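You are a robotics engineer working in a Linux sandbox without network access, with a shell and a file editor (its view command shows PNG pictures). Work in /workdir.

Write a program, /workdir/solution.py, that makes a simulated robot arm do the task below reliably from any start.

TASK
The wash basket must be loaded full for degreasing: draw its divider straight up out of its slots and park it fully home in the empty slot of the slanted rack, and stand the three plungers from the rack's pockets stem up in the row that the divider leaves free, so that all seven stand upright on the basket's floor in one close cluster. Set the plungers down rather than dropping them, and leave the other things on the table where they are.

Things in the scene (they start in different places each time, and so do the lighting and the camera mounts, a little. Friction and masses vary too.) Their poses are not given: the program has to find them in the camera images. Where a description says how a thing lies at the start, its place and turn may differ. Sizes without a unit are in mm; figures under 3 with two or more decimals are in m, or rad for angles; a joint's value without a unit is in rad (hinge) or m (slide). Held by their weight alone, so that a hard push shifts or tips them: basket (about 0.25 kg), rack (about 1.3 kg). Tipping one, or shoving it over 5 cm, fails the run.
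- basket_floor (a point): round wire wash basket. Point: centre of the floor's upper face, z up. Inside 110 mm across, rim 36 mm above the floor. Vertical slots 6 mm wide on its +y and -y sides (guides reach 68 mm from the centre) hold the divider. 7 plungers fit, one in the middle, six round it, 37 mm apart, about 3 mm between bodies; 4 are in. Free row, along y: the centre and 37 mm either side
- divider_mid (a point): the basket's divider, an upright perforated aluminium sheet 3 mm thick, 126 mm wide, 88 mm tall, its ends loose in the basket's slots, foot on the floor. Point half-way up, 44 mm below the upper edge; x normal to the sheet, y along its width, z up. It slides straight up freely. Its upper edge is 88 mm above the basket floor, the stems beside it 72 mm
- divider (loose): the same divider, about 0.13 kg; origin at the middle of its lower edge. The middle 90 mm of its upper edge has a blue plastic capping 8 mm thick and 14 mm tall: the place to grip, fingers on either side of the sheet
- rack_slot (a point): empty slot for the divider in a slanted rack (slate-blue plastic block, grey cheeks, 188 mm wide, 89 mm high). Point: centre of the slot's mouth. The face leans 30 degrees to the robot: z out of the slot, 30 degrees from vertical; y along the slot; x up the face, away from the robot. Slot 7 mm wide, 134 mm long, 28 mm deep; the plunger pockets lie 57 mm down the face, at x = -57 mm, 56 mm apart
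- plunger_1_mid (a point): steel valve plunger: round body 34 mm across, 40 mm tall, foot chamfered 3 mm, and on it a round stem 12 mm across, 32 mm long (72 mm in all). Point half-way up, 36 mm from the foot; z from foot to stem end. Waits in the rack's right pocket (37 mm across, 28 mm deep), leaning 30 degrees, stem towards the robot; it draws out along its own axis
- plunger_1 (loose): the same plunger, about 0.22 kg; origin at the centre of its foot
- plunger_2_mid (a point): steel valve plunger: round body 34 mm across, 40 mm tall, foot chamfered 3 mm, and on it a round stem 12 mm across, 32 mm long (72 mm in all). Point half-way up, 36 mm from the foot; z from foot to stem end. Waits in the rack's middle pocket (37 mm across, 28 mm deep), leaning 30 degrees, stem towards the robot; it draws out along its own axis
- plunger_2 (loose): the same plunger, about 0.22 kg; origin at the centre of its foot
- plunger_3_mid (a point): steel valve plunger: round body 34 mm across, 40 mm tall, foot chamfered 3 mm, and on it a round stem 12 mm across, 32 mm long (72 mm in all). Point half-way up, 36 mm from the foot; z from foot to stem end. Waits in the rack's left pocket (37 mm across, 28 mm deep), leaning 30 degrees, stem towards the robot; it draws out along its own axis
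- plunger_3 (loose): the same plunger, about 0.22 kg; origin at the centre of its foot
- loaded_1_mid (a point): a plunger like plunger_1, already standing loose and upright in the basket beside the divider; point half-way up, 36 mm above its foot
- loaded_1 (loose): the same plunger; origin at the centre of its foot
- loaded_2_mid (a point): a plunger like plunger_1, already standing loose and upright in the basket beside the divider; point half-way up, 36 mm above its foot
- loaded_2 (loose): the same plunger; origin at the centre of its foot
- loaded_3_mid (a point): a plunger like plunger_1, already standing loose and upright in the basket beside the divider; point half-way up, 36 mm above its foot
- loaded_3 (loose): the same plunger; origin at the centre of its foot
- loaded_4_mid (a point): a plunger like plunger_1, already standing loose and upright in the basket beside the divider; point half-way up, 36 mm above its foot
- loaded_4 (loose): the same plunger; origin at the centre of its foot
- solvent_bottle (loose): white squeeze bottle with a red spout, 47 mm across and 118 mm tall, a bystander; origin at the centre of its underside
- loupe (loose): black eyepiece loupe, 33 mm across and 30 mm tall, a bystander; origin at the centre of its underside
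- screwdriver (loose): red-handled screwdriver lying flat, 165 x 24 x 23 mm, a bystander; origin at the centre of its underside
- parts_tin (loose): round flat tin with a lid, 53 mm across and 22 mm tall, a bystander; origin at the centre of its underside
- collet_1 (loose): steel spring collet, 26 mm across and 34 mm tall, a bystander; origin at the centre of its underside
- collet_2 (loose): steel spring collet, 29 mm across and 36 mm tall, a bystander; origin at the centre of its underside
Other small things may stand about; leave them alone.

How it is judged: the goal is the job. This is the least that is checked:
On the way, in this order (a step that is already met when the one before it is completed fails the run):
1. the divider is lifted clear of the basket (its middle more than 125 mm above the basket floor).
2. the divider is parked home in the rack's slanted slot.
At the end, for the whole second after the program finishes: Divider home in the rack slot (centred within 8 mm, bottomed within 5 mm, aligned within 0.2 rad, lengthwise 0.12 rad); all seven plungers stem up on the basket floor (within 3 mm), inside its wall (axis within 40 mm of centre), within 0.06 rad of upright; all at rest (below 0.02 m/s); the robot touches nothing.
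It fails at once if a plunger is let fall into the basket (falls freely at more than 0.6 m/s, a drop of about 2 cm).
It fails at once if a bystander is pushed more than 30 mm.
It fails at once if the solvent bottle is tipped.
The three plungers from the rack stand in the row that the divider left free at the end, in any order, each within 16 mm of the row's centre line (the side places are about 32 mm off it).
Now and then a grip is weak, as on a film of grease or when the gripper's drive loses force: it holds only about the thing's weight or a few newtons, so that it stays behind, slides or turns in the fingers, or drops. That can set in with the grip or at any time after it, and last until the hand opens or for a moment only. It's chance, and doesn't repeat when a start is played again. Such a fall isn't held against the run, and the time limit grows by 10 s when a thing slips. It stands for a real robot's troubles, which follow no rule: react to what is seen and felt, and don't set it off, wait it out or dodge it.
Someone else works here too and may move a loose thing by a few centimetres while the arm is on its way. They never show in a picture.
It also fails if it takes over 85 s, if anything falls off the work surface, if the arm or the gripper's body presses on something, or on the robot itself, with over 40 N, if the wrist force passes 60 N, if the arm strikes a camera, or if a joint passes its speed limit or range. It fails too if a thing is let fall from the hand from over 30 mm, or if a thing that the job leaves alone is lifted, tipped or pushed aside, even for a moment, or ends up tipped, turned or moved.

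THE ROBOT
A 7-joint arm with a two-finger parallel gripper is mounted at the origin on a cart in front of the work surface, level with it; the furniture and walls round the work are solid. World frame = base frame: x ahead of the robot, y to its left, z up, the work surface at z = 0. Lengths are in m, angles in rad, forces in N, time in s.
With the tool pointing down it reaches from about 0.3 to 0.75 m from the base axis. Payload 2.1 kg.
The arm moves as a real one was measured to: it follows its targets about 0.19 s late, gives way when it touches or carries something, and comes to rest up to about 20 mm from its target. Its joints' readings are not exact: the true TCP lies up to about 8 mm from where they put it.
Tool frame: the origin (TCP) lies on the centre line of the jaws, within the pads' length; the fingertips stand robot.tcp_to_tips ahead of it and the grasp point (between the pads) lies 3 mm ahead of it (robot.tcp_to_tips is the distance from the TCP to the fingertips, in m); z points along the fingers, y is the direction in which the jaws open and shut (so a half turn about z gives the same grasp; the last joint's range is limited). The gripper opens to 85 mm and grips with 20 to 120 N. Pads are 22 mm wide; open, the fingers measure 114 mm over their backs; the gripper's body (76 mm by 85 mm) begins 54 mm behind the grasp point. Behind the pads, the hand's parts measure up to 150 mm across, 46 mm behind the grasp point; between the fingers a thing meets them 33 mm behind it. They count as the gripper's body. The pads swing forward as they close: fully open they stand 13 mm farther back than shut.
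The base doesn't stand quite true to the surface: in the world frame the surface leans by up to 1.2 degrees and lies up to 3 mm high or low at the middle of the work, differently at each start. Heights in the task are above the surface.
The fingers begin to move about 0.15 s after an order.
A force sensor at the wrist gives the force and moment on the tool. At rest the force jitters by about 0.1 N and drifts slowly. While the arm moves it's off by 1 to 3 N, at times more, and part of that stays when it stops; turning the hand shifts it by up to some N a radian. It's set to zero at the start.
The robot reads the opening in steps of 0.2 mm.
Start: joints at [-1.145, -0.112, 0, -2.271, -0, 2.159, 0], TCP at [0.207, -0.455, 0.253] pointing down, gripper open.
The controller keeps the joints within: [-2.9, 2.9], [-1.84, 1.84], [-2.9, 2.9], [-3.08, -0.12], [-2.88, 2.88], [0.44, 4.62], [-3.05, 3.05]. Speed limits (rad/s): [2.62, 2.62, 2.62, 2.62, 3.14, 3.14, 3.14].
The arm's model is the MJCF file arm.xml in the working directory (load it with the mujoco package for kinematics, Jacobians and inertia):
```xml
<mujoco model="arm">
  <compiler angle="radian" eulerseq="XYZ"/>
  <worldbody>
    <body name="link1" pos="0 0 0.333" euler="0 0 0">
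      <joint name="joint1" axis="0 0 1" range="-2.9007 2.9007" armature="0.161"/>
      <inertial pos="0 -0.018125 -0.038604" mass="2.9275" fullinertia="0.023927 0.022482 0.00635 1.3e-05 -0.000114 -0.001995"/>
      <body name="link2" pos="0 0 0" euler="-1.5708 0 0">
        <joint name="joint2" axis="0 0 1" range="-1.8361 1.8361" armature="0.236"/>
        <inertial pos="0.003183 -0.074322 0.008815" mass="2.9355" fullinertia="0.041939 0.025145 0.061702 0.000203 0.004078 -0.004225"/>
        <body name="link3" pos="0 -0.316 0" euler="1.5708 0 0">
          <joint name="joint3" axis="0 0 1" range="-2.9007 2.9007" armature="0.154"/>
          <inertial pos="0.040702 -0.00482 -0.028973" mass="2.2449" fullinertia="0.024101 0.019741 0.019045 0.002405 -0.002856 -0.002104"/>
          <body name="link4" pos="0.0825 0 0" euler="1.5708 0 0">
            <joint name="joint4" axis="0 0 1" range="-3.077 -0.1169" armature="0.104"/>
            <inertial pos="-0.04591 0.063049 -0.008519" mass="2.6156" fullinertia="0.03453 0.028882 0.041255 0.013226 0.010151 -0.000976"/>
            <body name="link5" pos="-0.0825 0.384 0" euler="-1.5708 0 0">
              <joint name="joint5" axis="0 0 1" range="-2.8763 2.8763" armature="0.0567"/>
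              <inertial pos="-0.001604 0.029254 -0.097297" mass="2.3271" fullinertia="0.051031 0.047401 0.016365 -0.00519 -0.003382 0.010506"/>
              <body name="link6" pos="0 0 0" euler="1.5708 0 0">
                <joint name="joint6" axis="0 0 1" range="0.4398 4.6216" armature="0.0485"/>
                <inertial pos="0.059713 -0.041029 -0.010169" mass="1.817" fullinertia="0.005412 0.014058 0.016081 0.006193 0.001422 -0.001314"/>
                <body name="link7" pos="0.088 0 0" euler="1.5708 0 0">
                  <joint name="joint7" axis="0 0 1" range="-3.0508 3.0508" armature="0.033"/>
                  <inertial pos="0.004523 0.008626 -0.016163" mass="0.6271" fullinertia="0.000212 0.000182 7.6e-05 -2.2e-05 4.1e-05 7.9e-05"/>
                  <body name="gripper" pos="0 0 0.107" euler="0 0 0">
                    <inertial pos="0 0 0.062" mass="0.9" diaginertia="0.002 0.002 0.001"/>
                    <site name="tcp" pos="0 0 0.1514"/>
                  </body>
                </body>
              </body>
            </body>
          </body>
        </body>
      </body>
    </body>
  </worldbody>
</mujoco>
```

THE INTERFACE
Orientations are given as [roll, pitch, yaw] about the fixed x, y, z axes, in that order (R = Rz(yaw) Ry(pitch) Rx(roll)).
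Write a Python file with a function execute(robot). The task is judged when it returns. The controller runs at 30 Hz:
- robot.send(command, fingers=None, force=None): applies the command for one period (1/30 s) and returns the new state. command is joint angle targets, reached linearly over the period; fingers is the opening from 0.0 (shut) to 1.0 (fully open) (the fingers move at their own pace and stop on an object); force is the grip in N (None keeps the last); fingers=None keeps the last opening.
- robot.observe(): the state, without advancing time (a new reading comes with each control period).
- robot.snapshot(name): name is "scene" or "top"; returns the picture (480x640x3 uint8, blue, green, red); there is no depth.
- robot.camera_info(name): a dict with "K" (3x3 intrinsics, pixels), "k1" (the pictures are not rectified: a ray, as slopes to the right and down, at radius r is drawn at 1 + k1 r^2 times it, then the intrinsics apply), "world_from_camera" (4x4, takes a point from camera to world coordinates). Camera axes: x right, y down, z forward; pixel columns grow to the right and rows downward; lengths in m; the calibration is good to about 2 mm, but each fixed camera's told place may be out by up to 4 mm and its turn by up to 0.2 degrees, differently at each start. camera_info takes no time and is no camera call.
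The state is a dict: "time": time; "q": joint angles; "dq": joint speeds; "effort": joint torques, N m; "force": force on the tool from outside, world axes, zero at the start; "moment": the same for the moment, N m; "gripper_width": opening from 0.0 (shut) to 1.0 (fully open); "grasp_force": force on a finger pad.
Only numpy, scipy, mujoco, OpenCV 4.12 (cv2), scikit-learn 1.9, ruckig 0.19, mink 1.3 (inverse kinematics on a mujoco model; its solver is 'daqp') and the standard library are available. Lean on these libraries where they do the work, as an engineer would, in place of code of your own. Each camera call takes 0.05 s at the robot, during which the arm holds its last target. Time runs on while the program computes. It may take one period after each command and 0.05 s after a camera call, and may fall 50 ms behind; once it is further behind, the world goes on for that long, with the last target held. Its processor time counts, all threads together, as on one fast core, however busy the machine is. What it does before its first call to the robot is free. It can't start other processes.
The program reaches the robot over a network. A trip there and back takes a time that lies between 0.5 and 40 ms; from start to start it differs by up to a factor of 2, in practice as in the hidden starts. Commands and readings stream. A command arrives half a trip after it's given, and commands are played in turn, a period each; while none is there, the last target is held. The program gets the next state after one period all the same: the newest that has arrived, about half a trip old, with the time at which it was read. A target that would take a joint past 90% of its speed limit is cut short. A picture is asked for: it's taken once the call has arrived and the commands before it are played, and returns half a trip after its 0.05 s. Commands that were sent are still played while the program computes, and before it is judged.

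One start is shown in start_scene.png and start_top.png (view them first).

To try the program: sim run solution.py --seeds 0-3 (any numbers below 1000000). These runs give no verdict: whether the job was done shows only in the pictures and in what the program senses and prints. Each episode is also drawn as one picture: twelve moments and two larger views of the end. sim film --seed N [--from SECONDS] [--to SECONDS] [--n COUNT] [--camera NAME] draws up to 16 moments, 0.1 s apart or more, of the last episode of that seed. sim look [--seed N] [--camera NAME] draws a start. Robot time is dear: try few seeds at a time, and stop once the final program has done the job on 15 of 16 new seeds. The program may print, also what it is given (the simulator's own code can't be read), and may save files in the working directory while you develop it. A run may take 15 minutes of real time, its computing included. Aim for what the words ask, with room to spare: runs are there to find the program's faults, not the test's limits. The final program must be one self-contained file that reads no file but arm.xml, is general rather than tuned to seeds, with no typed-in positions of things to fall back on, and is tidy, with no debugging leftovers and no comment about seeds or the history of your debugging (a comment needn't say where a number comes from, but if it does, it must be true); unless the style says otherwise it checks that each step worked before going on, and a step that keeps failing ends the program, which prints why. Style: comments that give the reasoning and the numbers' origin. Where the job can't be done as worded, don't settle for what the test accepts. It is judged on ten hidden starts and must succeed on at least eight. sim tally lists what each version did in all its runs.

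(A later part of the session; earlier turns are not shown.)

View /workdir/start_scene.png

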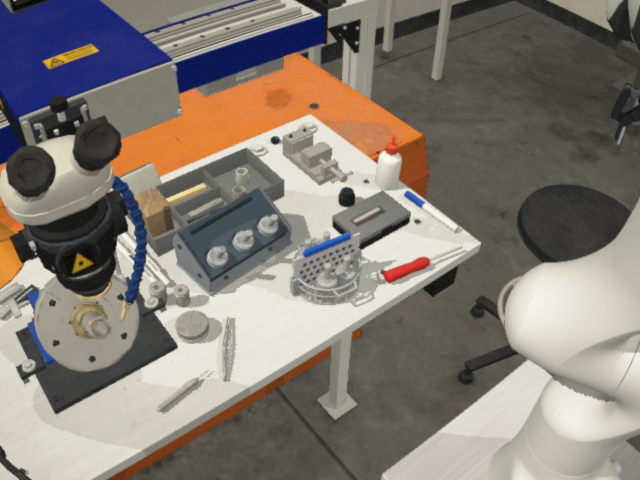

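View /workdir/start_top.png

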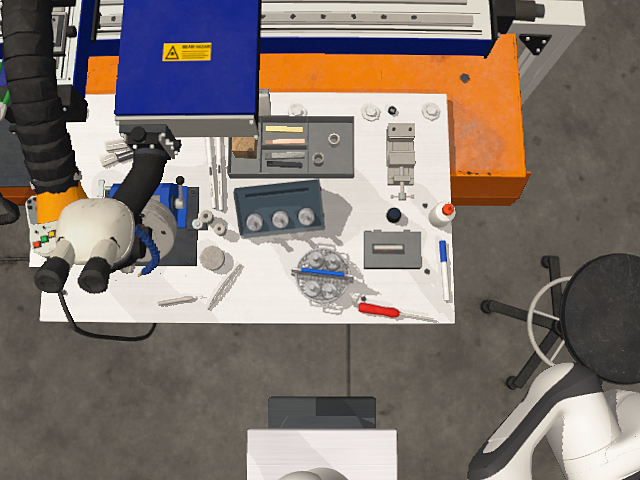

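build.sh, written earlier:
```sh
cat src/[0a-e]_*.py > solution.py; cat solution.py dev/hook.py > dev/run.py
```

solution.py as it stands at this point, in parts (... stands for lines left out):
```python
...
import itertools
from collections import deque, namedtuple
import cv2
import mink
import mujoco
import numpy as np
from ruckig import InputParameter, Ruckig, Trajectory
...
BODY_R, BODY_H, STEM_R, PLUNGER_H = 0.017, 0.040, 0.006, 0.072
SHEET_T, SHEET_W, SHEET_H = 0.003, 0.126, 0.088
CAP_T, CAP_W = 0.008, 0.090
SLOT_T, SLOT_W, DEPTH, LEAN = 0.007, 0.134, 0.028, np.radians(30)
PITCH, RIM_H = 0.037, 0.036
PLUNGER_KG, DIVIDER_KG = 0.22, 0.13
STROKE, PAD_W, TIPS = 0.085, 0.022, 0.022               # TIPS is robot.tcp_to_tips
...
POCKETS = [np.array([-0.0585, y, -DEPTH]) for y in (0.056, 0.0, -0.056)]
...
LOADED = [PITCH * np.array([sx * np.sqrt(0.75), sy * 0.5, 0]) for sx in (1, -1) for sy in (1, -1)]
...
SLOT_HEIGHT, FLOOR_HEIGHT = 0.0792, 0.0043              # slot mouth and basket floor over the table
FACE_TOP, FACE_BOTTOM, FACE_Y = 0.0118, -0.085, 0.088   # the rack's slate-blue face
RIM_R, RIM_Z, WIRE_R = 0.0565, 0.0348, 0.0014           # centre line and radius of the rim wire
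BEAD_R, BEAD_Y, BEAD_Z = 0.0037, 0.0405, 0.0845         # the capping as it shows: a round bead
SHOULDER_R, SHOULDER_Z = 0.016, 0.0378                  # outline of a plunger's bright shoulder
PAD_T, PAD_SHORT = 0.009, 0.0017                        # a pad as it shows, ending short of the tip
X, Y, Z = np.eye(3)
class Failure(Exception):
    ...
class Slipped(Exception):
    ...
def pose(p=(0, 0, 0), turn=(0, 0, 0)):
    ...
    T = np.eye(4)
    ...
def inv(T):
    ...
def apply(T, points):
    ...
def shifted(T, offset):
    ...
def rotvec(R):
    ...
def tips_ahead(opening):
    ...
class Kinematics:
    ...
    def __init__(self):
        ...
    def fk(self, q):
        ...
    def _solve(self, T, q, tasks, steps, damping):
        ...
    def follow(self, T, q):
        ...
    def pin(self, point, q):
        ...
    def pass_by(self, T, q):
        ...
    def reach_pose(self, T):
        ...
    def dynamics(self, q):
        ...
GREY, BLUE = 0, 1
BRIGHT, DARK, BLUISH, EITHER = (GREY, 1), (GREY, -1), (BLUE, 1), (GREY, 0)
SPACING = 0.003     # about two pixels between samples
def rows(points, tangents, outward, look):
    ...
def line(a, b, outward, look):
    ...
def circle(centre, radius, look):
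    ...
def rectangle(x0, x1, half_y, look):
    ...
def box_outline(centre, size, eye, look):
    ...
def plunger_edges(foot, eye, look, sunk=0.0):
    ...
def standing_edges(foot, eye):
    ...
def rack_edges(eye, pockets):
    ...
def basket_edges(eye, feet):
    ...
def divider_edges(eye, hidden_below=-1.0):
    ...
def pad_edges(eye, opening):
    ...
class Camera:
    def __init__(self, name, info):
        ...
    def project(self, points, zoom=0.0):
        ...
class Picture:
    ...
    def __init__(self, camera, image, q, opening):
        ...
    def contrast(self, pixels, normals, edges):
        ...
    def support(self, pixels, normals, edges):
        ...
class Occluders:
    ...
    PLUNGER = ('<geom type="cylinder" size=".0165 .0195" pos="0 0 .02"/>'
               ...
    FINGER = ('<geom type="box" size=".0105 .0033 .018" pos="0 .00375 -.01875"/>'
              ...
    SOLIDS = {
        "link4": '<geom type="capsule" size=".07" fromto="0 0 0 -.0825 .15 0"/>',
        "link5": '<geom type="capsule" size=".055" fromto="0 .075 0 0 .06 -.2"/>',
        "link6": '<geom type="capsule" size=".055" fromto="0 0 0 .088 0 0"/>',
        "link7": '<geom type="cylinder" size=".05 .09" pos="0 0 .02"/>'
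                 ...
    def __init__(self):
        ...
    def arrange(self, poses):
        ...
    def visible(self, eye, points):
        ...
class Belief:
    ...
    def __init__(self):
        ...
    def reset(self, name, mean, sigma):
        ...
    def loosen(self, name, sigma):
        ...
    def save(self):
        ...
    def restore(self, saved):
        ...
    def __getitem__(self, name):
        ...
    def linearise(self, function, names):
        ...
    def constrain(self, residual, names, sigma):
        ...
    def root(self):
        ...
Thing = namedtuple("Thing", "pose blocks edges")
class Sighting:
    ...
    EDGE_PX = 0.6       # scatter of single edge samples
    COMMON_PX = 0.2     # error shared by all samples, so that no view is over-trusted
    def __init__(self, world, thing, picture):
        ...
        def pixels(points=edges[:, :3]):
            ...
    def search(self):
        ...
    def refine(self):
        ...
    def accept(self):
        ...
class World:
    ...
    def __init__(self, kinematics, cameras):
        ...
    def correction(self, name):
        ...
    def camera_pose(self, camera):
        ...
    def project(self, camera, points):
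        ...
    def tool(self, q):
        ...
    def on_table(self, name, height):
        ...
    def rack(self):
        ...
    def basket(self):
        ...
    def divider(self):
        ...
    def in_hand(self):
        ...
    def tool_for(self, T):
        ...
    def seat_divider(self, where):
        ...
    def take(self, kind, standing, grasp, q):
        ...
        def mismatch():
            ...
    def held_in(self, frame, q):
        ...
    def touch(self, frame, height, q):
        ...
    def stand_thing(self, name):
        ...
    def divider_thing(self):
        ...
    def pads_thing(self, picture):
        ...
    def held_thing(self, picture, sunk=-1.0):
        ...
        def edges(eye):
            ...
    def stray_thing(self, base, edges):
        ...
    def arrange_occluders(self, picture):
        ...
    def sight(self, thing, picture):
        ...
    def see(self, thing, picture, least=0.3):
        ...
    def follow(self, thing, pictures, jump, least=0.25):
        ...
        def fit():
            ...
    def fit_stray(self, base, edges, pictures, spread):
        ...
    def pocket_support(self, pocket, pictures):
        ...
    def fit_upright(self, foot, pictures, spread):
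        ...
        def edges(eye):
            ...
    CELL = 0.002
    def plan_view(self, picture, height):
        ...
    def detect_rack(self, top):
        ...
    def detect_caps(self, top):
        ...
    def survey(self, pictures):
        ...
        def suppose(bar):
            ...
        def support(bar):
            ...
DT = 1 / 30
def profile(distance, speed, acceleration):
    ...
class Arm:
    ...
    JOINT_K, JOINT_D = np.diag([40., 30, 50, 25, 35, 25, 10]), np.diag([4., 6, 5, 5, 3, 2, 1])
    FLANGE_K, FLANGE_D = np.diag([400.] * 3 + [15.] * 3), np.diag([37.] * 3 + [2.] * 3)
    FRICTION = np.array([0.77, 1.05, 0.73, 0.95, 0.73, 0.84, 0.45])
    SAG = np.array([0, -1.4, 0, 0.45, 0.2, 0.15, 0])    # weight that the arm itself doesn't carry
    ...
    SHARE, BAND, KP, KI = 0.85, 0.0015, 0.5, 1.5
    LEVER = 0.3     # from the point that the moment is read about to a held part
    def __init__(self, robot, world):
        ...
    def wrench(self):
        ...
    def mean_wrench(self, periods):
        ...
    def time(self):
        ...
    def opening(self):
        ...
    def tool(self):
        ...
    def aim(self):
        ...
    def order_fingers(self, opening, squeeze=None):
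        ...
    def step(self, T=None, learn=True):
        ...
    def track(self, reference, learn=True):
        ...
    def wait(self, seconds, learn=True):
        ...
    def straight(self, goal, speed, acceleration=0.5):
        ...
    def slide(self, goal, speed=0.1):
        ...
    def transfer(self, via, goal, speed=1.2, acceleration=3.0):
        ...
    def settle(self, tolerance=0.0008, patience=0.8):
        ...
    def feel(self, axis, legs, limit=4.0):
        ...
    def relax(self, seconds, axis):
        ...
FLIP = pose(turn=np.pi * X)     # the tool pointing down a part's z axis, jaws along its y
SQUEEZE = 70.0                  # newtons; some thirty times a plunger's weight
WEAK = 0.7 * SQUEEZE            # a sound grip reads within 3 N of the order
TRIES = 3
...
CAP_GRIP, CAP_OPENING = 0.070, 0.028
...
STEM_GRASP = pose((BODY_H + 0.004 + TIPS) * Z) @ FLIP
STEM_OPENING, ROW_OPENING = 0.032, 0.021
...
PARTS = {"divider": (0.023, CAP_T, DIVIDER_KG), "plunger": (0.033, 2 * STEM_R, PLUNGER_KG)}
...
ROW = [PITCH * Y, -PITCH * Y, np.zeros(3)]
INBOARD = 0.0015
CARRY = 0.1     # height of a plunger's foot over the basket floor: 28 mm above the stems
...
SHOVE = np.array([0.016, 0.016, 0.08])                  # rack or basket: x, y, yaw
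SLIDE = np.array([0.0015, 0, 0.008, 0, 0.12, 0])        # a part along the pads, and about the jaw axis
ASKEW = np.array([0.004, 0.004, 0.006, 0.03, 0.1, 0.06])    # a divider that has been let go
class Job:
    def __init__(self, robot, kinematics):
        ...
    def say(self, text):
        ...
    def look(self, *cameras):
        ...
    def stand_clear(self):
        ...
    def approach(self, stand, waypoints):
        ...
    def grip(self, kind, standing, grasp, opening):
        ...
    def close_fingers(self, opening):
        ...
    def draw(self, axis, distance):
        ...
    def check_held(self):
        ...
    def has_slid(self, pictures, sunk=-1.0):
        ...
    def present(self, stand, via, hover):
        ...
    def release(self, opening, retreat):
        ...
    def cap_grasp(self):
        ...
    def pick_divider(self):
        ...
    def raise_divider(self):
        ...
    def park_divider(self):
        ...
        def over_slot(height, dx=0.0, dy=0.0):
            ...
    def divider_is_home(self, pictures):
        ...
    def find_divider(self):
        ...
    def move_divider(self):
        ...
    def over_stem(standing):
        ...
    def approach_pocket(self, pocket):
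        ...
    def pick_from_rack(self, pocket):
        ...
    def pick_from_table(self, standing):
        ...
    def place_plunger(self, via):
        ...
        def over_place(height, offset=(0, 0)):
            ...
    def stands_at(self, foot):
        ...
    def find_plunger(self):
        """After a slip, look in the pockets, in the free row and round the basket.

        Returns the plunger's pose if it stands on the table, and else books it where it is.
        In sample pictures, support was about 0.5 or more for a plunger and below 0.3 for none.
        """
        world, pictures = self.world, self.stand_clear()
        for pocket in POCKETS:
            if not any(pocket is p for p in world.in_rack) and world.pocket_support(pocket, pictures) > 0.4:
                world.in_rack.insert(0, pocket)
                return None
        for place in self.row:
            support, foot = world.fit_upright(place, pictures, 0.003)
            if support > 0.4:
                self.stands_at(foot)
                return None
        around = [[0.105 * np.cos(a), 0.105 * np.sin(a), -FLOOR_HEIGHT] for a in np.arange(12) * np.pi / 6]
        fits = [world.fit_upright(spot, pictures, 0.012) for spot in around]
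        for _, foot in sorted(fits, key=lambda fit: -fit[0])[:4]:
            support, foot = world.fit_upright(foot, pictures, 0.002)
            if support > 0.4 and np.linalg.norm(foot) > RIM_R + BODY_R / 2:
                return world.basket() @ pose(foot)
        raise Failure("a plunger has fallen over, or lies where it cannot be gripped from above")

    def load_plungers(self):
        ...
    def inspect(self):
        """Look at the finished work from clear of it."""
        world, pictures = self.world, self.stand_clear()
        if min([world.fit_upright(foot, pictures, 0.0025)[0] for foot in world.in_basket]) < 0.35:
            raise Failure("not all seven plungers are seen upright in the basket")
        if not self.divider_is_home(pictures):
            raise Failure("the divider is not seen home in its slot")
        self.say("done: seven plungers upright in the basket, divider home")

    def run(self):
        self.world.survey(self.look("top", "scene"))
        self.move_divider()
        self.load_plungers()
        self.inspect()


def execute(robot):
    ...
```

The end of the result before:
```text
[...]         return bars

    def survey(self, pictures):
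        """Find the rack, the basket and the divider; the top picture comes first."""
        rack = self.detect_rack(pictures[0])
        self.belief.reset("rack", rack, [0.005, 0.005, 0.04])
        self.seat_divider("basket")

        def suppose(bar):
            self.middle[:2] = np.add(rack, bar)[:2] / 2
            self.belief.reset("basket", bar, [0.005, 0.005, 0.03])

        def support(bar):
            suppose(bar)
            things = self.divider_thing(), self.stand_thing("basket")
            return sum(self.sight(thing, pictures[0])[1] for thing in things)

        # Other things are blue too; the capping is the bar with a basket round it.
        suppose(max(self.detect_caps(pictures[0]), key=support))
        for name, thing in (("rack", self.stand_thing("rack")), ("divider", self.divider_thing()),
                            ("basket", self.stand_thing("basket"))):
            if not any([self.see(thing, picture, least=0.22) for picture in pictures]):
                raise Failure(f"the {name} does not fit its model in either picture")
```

```bash
cd /workdir; python - <<'E'
p='src/e_job.py'
s=open(p).read()
old=s[s.index('        """Look at the finished work from clear of it."""'):s.index('    def run(self):')]
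new='''        """Look at the finished work from clear of it, and say what the cameras can vouch for."""
        world, pictures = self.world, self.stand_clear()
        if not self.divider_is_home(pictures):
            raise Failure("the divider is not seen home in its slot")
        # In shadow a plunger gets no more support than an empty place, so a low figure proves nothing.
        unseen = sum(world.fit_upright(foot, pictures, 0.0025)[0] < 0.35 for foot in world.in_basket)
        if unseen:
            self.say(f"finished: divider home and three plungers set down, but the cameras "
                     f"cannot confirm that {unseen} of the seven stand upright")
        else:
            self.say("done: seven plungers upright in the basket, divider home")

'''
s=s.replace(old,new)
s=s.replace("In sample pictures, support was about 0.5 or more for a plunger and below 0.3 for none.","In sample pictures, support was 0.48 or more for a plunger in the light and at most\n        0.32 for an empty place; a plunger in deep shadow can be missed.")
open(p,'w').write(s)
E
sh dev/build.sh; awk 'length>120' solution.py; python -m pyflakes solution.py 2>&1 | head; sim run solution.py --seeds 120-125
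```

```text
seed 120: ran (53.8 s, 0.68 s of it while the program computed)
  peaks (forces smoothed over 0.04 s; joint_speed as a share of its limit): {'wrist_N': 7.03, 'joint_speed': 0.59}
  printed:
      7.2 s  divider drawn
     14.9 s  divider parked
     25.4 s  5 plungers in the basket
     37.8 s  6 plungers in the basket
     50.0 s  7 plungers in the basket
     52.2 s  done: seven plungers upright in the basket, divider home
seed 121: ran (51.98 s, 0.63 s of it while the program computed)
  peaks (forces smoothed over 0.04 s; joint_speed as a share of its limit): {'wrist_N': 7.18, 'joint_speed': 0.49}
  printed:
      7.2 s  divider drawn
     15.3 s  divider parked
     25.8 s  5 plungers in the basket
     37.3 s  6 plungers in the basket
     48.3 s  7 plungers in the basket
     50.4 s  done: seven plungers upright in the basket, divider home
seed 122: ran (52.14 s, 0.59 s of it while the program computed)
  peaks (forces smoothed over 0.04 s; joint_speed as a share of its limit): {'wrist_N': 7.15, 'joint_speed': 0.49}
  printed:
      7.1 s  divider drawn
     14.9 s  divider parked
     25.1 s  5 plungers in the basket
     36.6 s  6 plungers in the basket
     48.4 s  7 plungers in the basket
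     50.5 s  done: seven plungers upright in the basket, divider home
seed 123: ran (51.94 s, 0.57 s of it while the program computed)
  peaks (forces smoothed over 0.04 s; joint_speed as a share of its limit): {'wrist_N': 7.17, 'joint_speed': 0.52}
  printed:
      7.0 s  divider drawn
     15.0 s  divider parked
     25.0 s  5 plungers in the basket
     36.3 s  6 plungers in the basket
     48.1 s  7 plungers in the basket
     50.3 s  done: seven plungers upright in the basket, divider home
seed 124: ran (53.7 s, 0.72 s of it while the program computed)
  peaks (forces smoothed over 0.04 s; joint_speed as a share of its limit): {'wrist_N': 7.56, 'joint_speed': 0.47}
  printed:
      7.3 s  divider drawn
     15.8 s  divider parked
     26.1 s  5 plungers in the basket
     38.3 s  6 plungers in the basket
     49.8 s  7 plungers in the basket
     52.0 s  done: seven plungers upright in the basket, divider home
seed 125: ran (55.98 s, 0.72 s of it while the program computed)
  peaks (forces smoothed over 0.04 s; joint_speed as a share of its limit): {'wrist_N': 7.18, 'joint_speed': 0.59}
  printed:
      7.0 s  divider drawn
     15.3 s  divider parked
     26.1 s  5 plungers in the basket
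     30.6 s  the grip on the plunger is weak; gripping again
     39.8 s  6 plungers in the basket
     52.2 s  7 plungers in the basket
     54.3 s  done: seven plungers upright in the basket, divider home
seed 120 drawn, picture: /workdir/pics/film_50_120.png
seed 121 drawn, picture: /workdir/pics/film_50_121.png
seed 122 drawn, picture: /workdir/pics/film_50_122.png
seed 123 drawn, picture: /workdir/pics/film_50_123.png
seed 124 drawn, picture: /workdir/pics/film_50_124.png
seed 125 drawn, picture: /workdir/pics/film_50_125.png
6 run
```

```bash
cd /workdir; sim run solution.py --seeds 126-130
```

```bash
cd /workdir; sim run solution.py --seeds 131-135
```

```text
seed 126: ran (51.77 s, 0.56 s of it while the program computed)
  peaks (forces smoothed over 0.04 s; joint_speed as a share of its limit): {'wrist_N': 6.95, 'joint_speed': 0.51}
  printed:
      7.2 s  divider drawn
     15.2 s  divider parked
     25.1 s  5 plungers in the basket
     36.2 s  6 plungers in the basket
     47.8 s  7 plungers in the basket
     50.1 s  done: seven plungers upright in the basket, divider home
seed 127: ran (54.43 s, 0.57 s of it while the program computed)
  peaks (forces smoothed over 0.04 s; joint_speed as a share of its limit): {'wrist_N': 7.18, 'joint_speed': 0.58}
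  printed:
      7.1 s  divider drawn
     15.0 s  divider parked
     20.4 s  the grip on the plunger has sagged to 23 N
     25.5 s  5 plungers in the basket
     38.9 s  6 plungers in the basket
     50.7 s  7 plungers in the basket
     52.8 s  done: seven plungers upright in the basket, divider home
seed 128: ran (53.73 s, 0.6 s of it while the program computed)
  peaks (forces smoothed over 0.04 s; joint_speed as a share of its limit): {'wrist_N': 7.23, 'joint_speed': 0.47}
  printed:
      7.2 s  divider drawn
     14.4 s  divider parked
     24.6 s  5 plungers in the basket
     36.6 s  6 plungers in the basket
     49.8 s  7 plungers in the basket
     52.1 s  done: seven plungers upright in the basket, divider home
seed 129: ran (51.91 s, 0.57 s of it while the program computed)
  peaks (forces smoothed over 0.04 s; joint_speed as a share of its limit): {'wrist_N': 7.15, 'joint_speed': 0.51}
  printed:
      7.1 s  divider drawn
     14.3 s  divider parked
     24.3 s  5 plungers in the basket
     35.8 s  6 plungers in the basket
     48.1 s  7 plungers in the basket
     50.3 s  done: seven plungers upright in the basket, divider home
seed 130: ran (55.71 s, 0.68 s of it while the program computed)
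  peaks (forces smoothed over 0.04 s; joint_speed as a share of its limit): {'wrist_N': 7.37, 'joint_speed': 0.58}
  printed:
      7.1 s  divider drawn
     14.8 s  divider parked
     25.9 s  5 plungers in the basket
     38.0 s  6 plungers in the basket
     42.1 s  the grip on the plunger is weak; gripping again
     43.3 s  the grip on the plunger is weak; gripping again
     52.0 s  7 plungers in the basket
     54.1 s  done: seven plungers upright in the basket, divider home
seed 126 drawn, picture: /workdir/pics/film_55_126.png
seed 127 drawn, picture: /workdir/pics/film_55_127.png
seed 128 drawn, picture: /workdir/pics/film_55_128.png
seed 129 drawn, picture: /workdir/pics/film_55_129.png
seed 130 drawn, picture: /workdir/pics/film_55_130.png
5 run
```

```text
seed 131: ran (52.5 s, 0.48 s of it while the program computed)
  peaks (forces smoothed over 0.04 s; joint_speed as a share of its limit): {'wrist_N': 7.22, 'joint_speed': 0.46}
  printed:
      7.0 s  divider drawn
     15.5 s  divider parked
     26.0 s  5 plungers in the basket
     32.4 s  the grip on the plunger has sagged to 24 N
     37.6 s  6 plungers in the basket
     48.8 s  7 plungers in the basket
     50.9 s  done: seven plungers upright in the basket, divider home
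seed 132: ran (55.62 s, 0.58 s of it while the program computed)
  peaks (forces smoothed over 0.04 s; joint_speed as a share of its limit): {'wrist_N': 7.01, 'joint_speed': 0.47}
  printed:
      5.9 s  the grip on the divider is weak; gripping again
      8.8 s  divider drawn
     17.6 s  divider parked
     28.4 s  5 plungers in the basket
     40.5 s  6 plungers in the basket
     51.8 s  7 plungers in the basket
     54.0 s  finished: divider home and three plungers set down, but the cameras cannot confirm that 1 of the seven stand upright
seed 133: ran (51.63 s, 0.59 s of it while the program computed)
  peaks (forces smoothed over 0.04 s; joint_speed as a share of its limit): {'wrist_N': 7.15, 'joint_speed': 0.5}
  printed:
      7.0 s  divider drawn
     14.8 s  divider parked
     24.8 s  5 plungers in the basket
     36.1 s  6 plungers in the basket
     47.8 s  7 plungers in the basket
     49.9 s  done: seven plungers upright in the basket, divider home
seed 134: ran (52.83 s, 0.47 s of it while the program computed)
  peaks (forces smoothed over 0.04 s; joint_speed as a share of its limit): {'wrist_N': 7.19, 'joint_speed': 0.47}
  printed:
      7.1 s  divider drawn
     15.8 s  divider parked
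     25.8 s  5 plungers in the basket
     37.4 s  6 plungers in the basket
     49.0 s  7 plungers in the basket
     51.2 s  done: seven plungers upright in the basket, divider home
seed 135: ran (51.92 s, 0.78 s of it while the program computed)
  peaks (forces smoothed over 0.04 s; joint_speed as a share of its limit): {'wrist_N': 7.15, 'joint_speed': 0.47}
  printed:
      7.4 s  divider drawn
     14.8 s  divider parked
     24.9 s  5 plungers in the basket
     36.4 s  6 plungers in the basket
     48.0 s  7 plungers in the basket
     50.3 s  done: seven plungers upright in the basket, divider home
seed 131 drawn, picture: /workdir/pics/film_60_131.png
seed 132 drawn, picture: /workdir/pics/film_60_132.png
seed 133 drawn, picture: /workdir/pics/film_60_133.png
seed 134 drawn, picture: /workdir/pics/film_60_134.png
seed 135 drawn, picture: /workdir/pics/film_60_135.png
5 run
```

```bash
cd /workdir; python - <<'E'
import cv2,glob,numpy as np
t=[]
for s in range(120,136):
    im=cv2.imread(glob.glob(f'pics/film_*_{s}.png')[0])[675:]
    a=im[140:320,190:390]; b=im[155:335,790:990]
    x=cv2.resize(np.hstack([a,b]),None,fx=1.25,fy=1.25,interpolation=cv2.INTER_CUBIC)
    cv2.putText(x,str(s),(4,18),0,0.6,(0,255,255),2); t.append(x)
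cv2.imwrite('/tmp/m.png',np.vstack([np.hstack(t[i:i+4]) for i in range(0,16,4)]))
E
sim tally | tail -30
```

View /tmp/m.png

View /workdir/pics/film_60_132.png

```text
versions 1-2: 10 runs
version 3, dev/run.py: 1 runs, on seeds 1; peak wrist force 9 N, highest fall 0 mm, largest shift of a thing to be left alone 0 mm
version 4, dev/run.py: 6 runs, on seeds 2-7; peak wrist force 11 N, highest fall 0 mm, largest shift of a thing to be left alone 0 mm
version 5, dev/run.py: 4 runs, on seeds 8-11; peak wrist force 7 N, highest fall 0 mm, largest shift of a thing to be left alone 0 mm
version 6, dev/run1.py: 1 runs, on seeds 12; peak wrist force 6 N, highest fall 0 mm, largest shift of a thing to be left alone 0 mm
version 7, dev/run2.py: 1 runs, on seeds 13; peak wrist force 7 N, highest fall 8 mm, largest shift of a thing to be left alone 0 mm
version 8, dev/run3.py: 1 runs, on seeds 14; peak wrist force 6 N, highest fall 0 mm, largest shift of a thing to be left alone 0 mm
version 9, dev/run1.py: 1 runs, on seeds 15; peak wrist force 7 N, highest fall 0 mm, largest shift of a thing to be left alone 0 mm
version 10, dev/run2.py: 1 runs, on seeds 13; peak wrist force 19 N, highest fall 0 mm, largest shift of a thing to be left alone 0 mm
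version 11, dev/run2.py: 1 runs, on seeds 16; peak wrist force 14 N, highest fall 47 mm, largest shift of a thing to be left alone 0 mm
version 12, solution.py: 16 runs, on seeds 100-115; peak wrist force 12 N, highest fall 0 mm, largest shift of a thing to be left alone 0 mm
version 13, solution.py: 1 runs, on seeds 111; peak wrist force 7 N, highest fall 0 mm, largest shift of a thing to be left alone 0 mm
version 14, solution.py as it stands: 16 runs, on seeds 120-135; peak wrist force 8 N, highest fall 0 mm, largest shift of a thing to be left alone 0 mm
```

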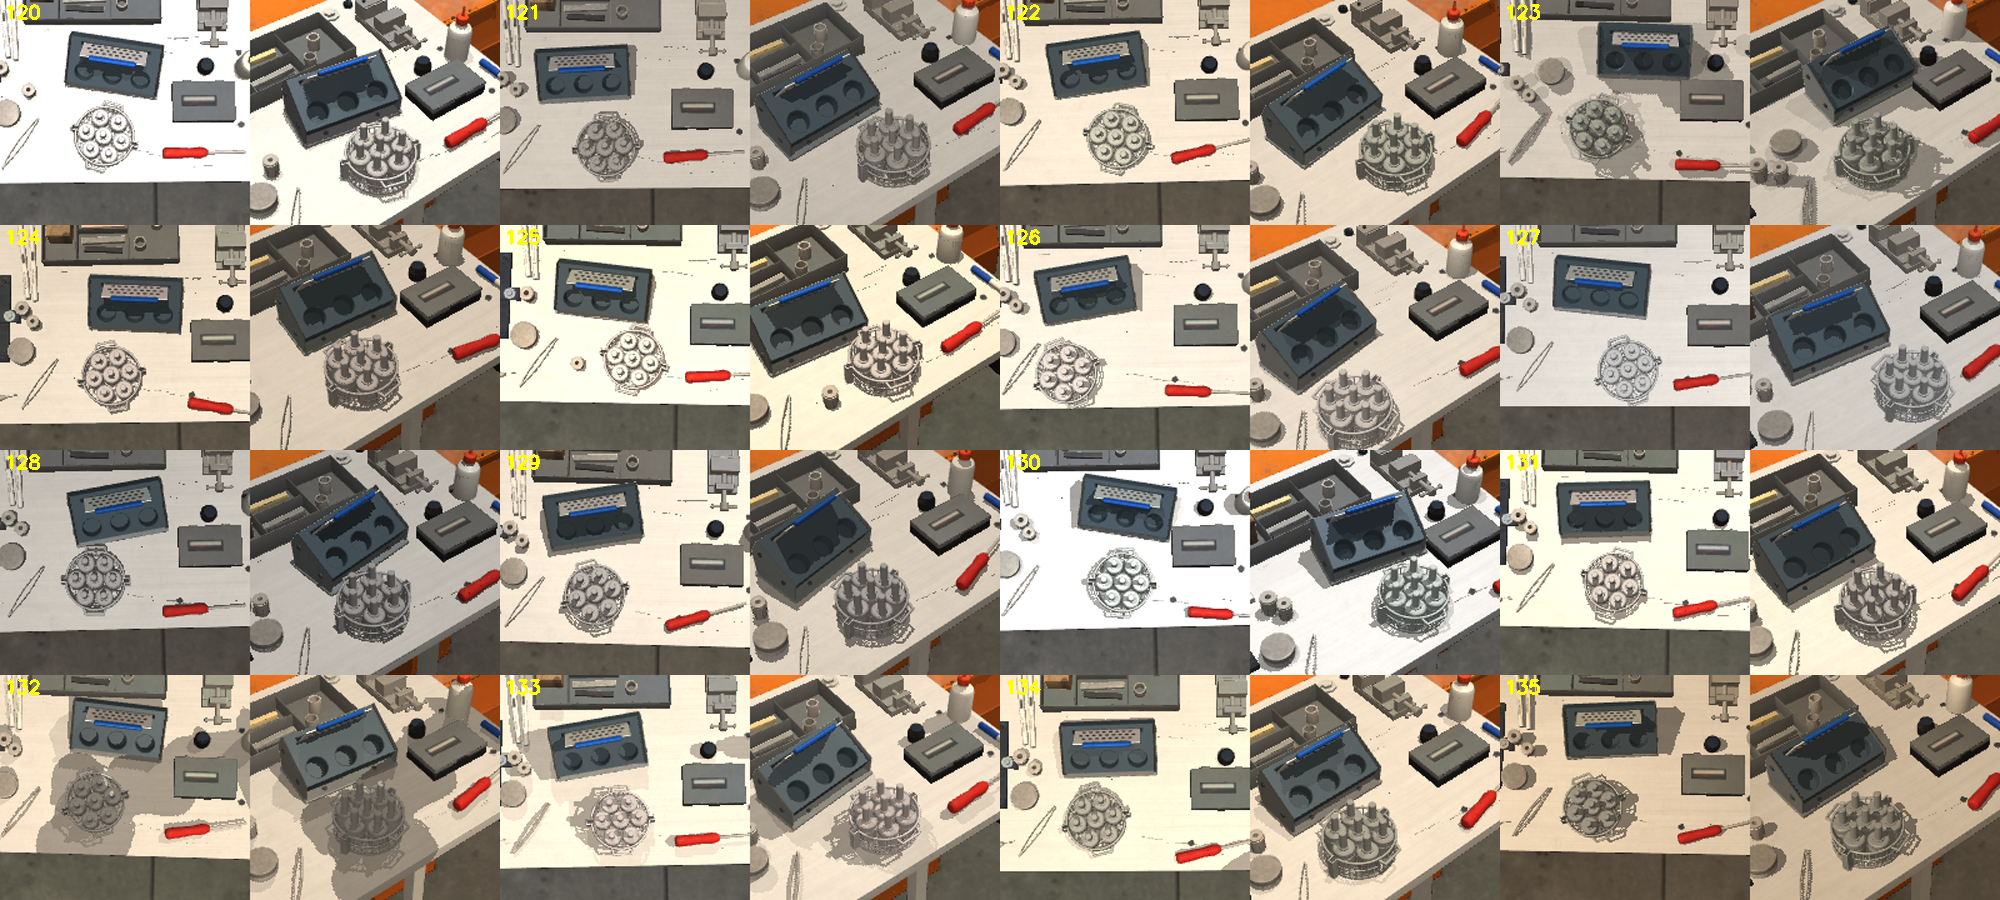

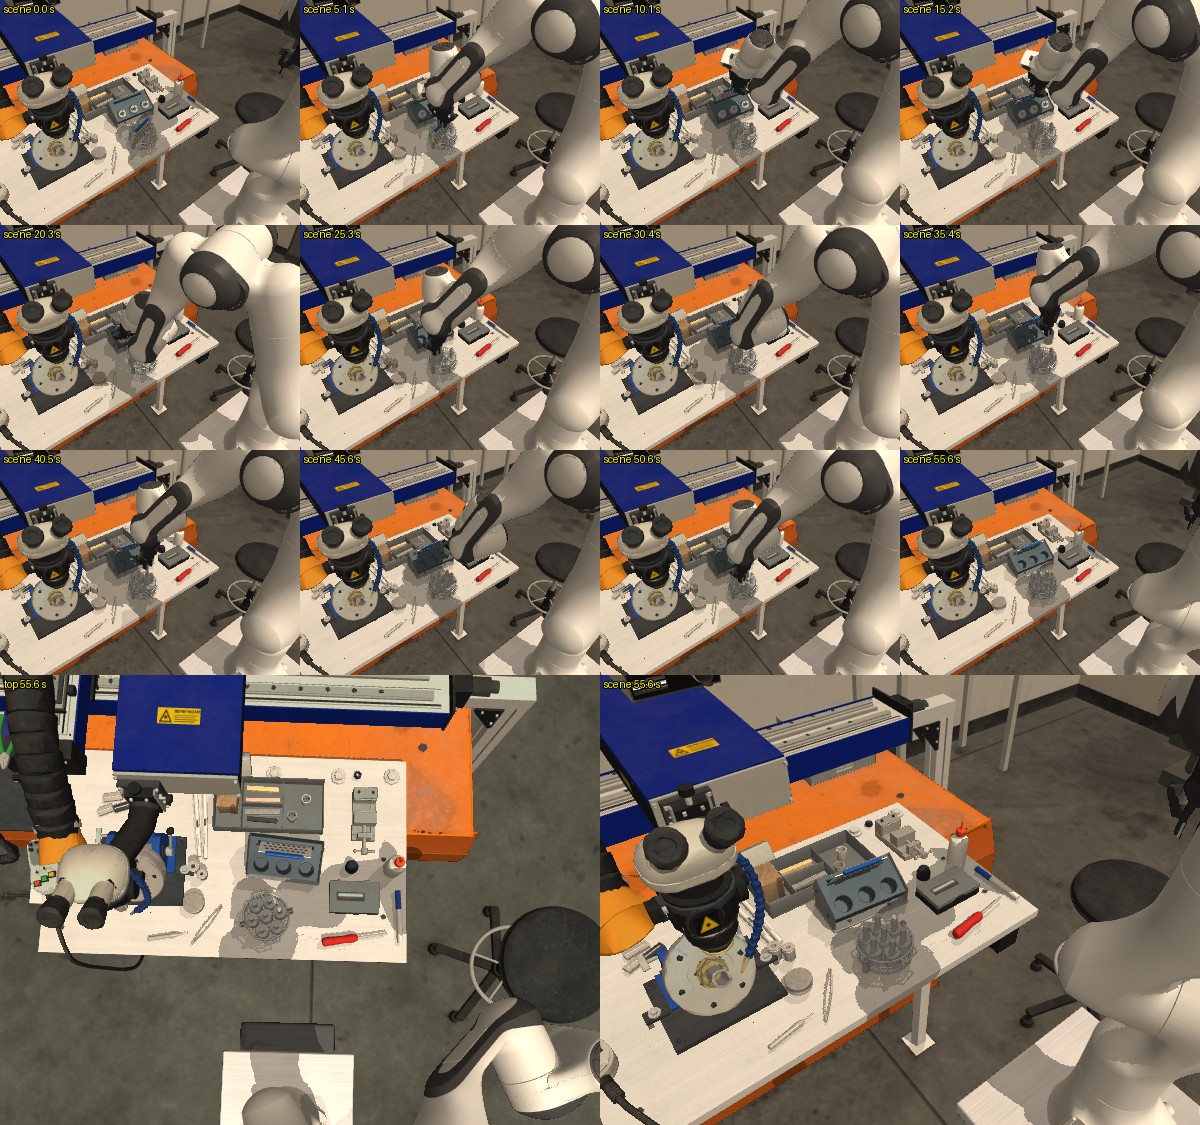

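```bash
cd /workdir; python - <<'E'
import cv2,numpy as np
im=cv2.imread('pics/film_60_132.png')
a=im[875:955,228:308]; b=im[905:985,845:925]
f=lambda x: cv2.resize(cv2.normalize(np.minimum(x,150),None,0,255,cv2.NORM_MINMAX),None,fx=7,fy=7,interpolation=cv2.INTER_CUBIC)
cv2.imwrite('/tmp/z.png',np.hstack([f(a),f(b)]))
E
sim tally | head -5; ls dev; grep -niE "seed|debug|todo|open\(|pickle" solution.py; cat src/[0a-e]_*.py | cmp - solution.py && echo same
```

View /tmp/z.png

```text
versions 1-2: 10 runs
version 3, dev/run.py: 1 runs, on seeds 1; peak wrist force 9 N, highest fall 0 mm, largest shift of a thing to be left alone 0 mm
version 4, dev/run.py: 6 runs, on seeds 2-7; peak wrist force 11 N, highest fall 0 mm, largest shift of a thing to be left alone 0 mm
version 5, dev/run.py: 4 runs, on seeds 8-11; peak wrist force 7 N, highest fall 0 mm, largest shift of a thing to be left alone 0 mm
version 6, dev/run1.py: 1 runs, on seeds 12; peak wrist force 6 N, highest fall 0 mm, largest shift of a thing to be left alone 0 mm
an.py
an2.py
build.sh
bundle.py
ends.py
f1.py
f2.py
f3.py
fake.py
grab.py
hook.py
ident.py
m.py
plot.py
rect.py
run.py
run1.py
run2.py
run3.py
show.py
t1.py
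t10.py
t11.py
t12.py
t2.py
t3.py
t4.py
t5.py
t6.py
t7.py
t8.py
t9.py
viz.py
same
```

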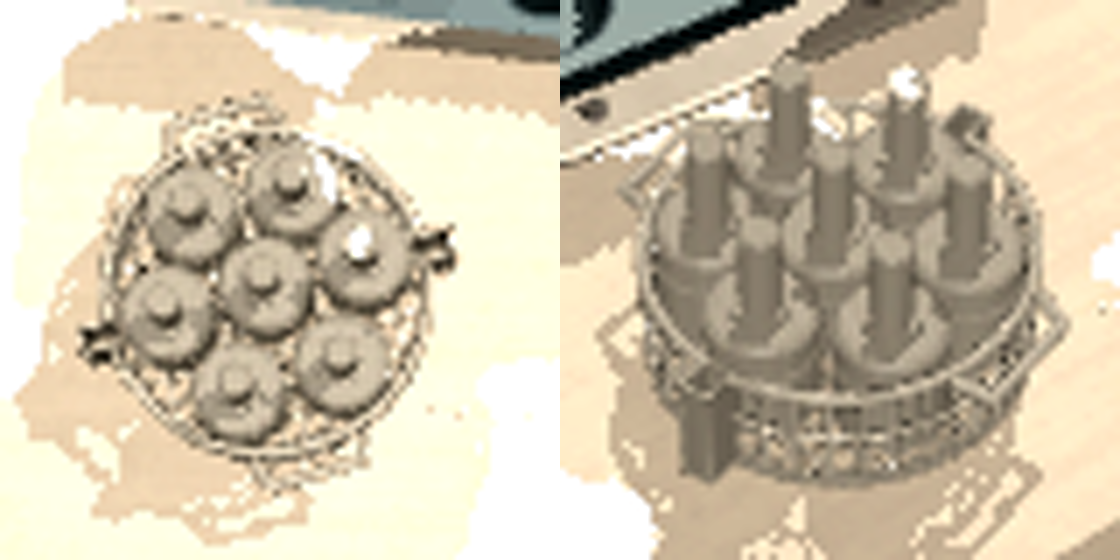

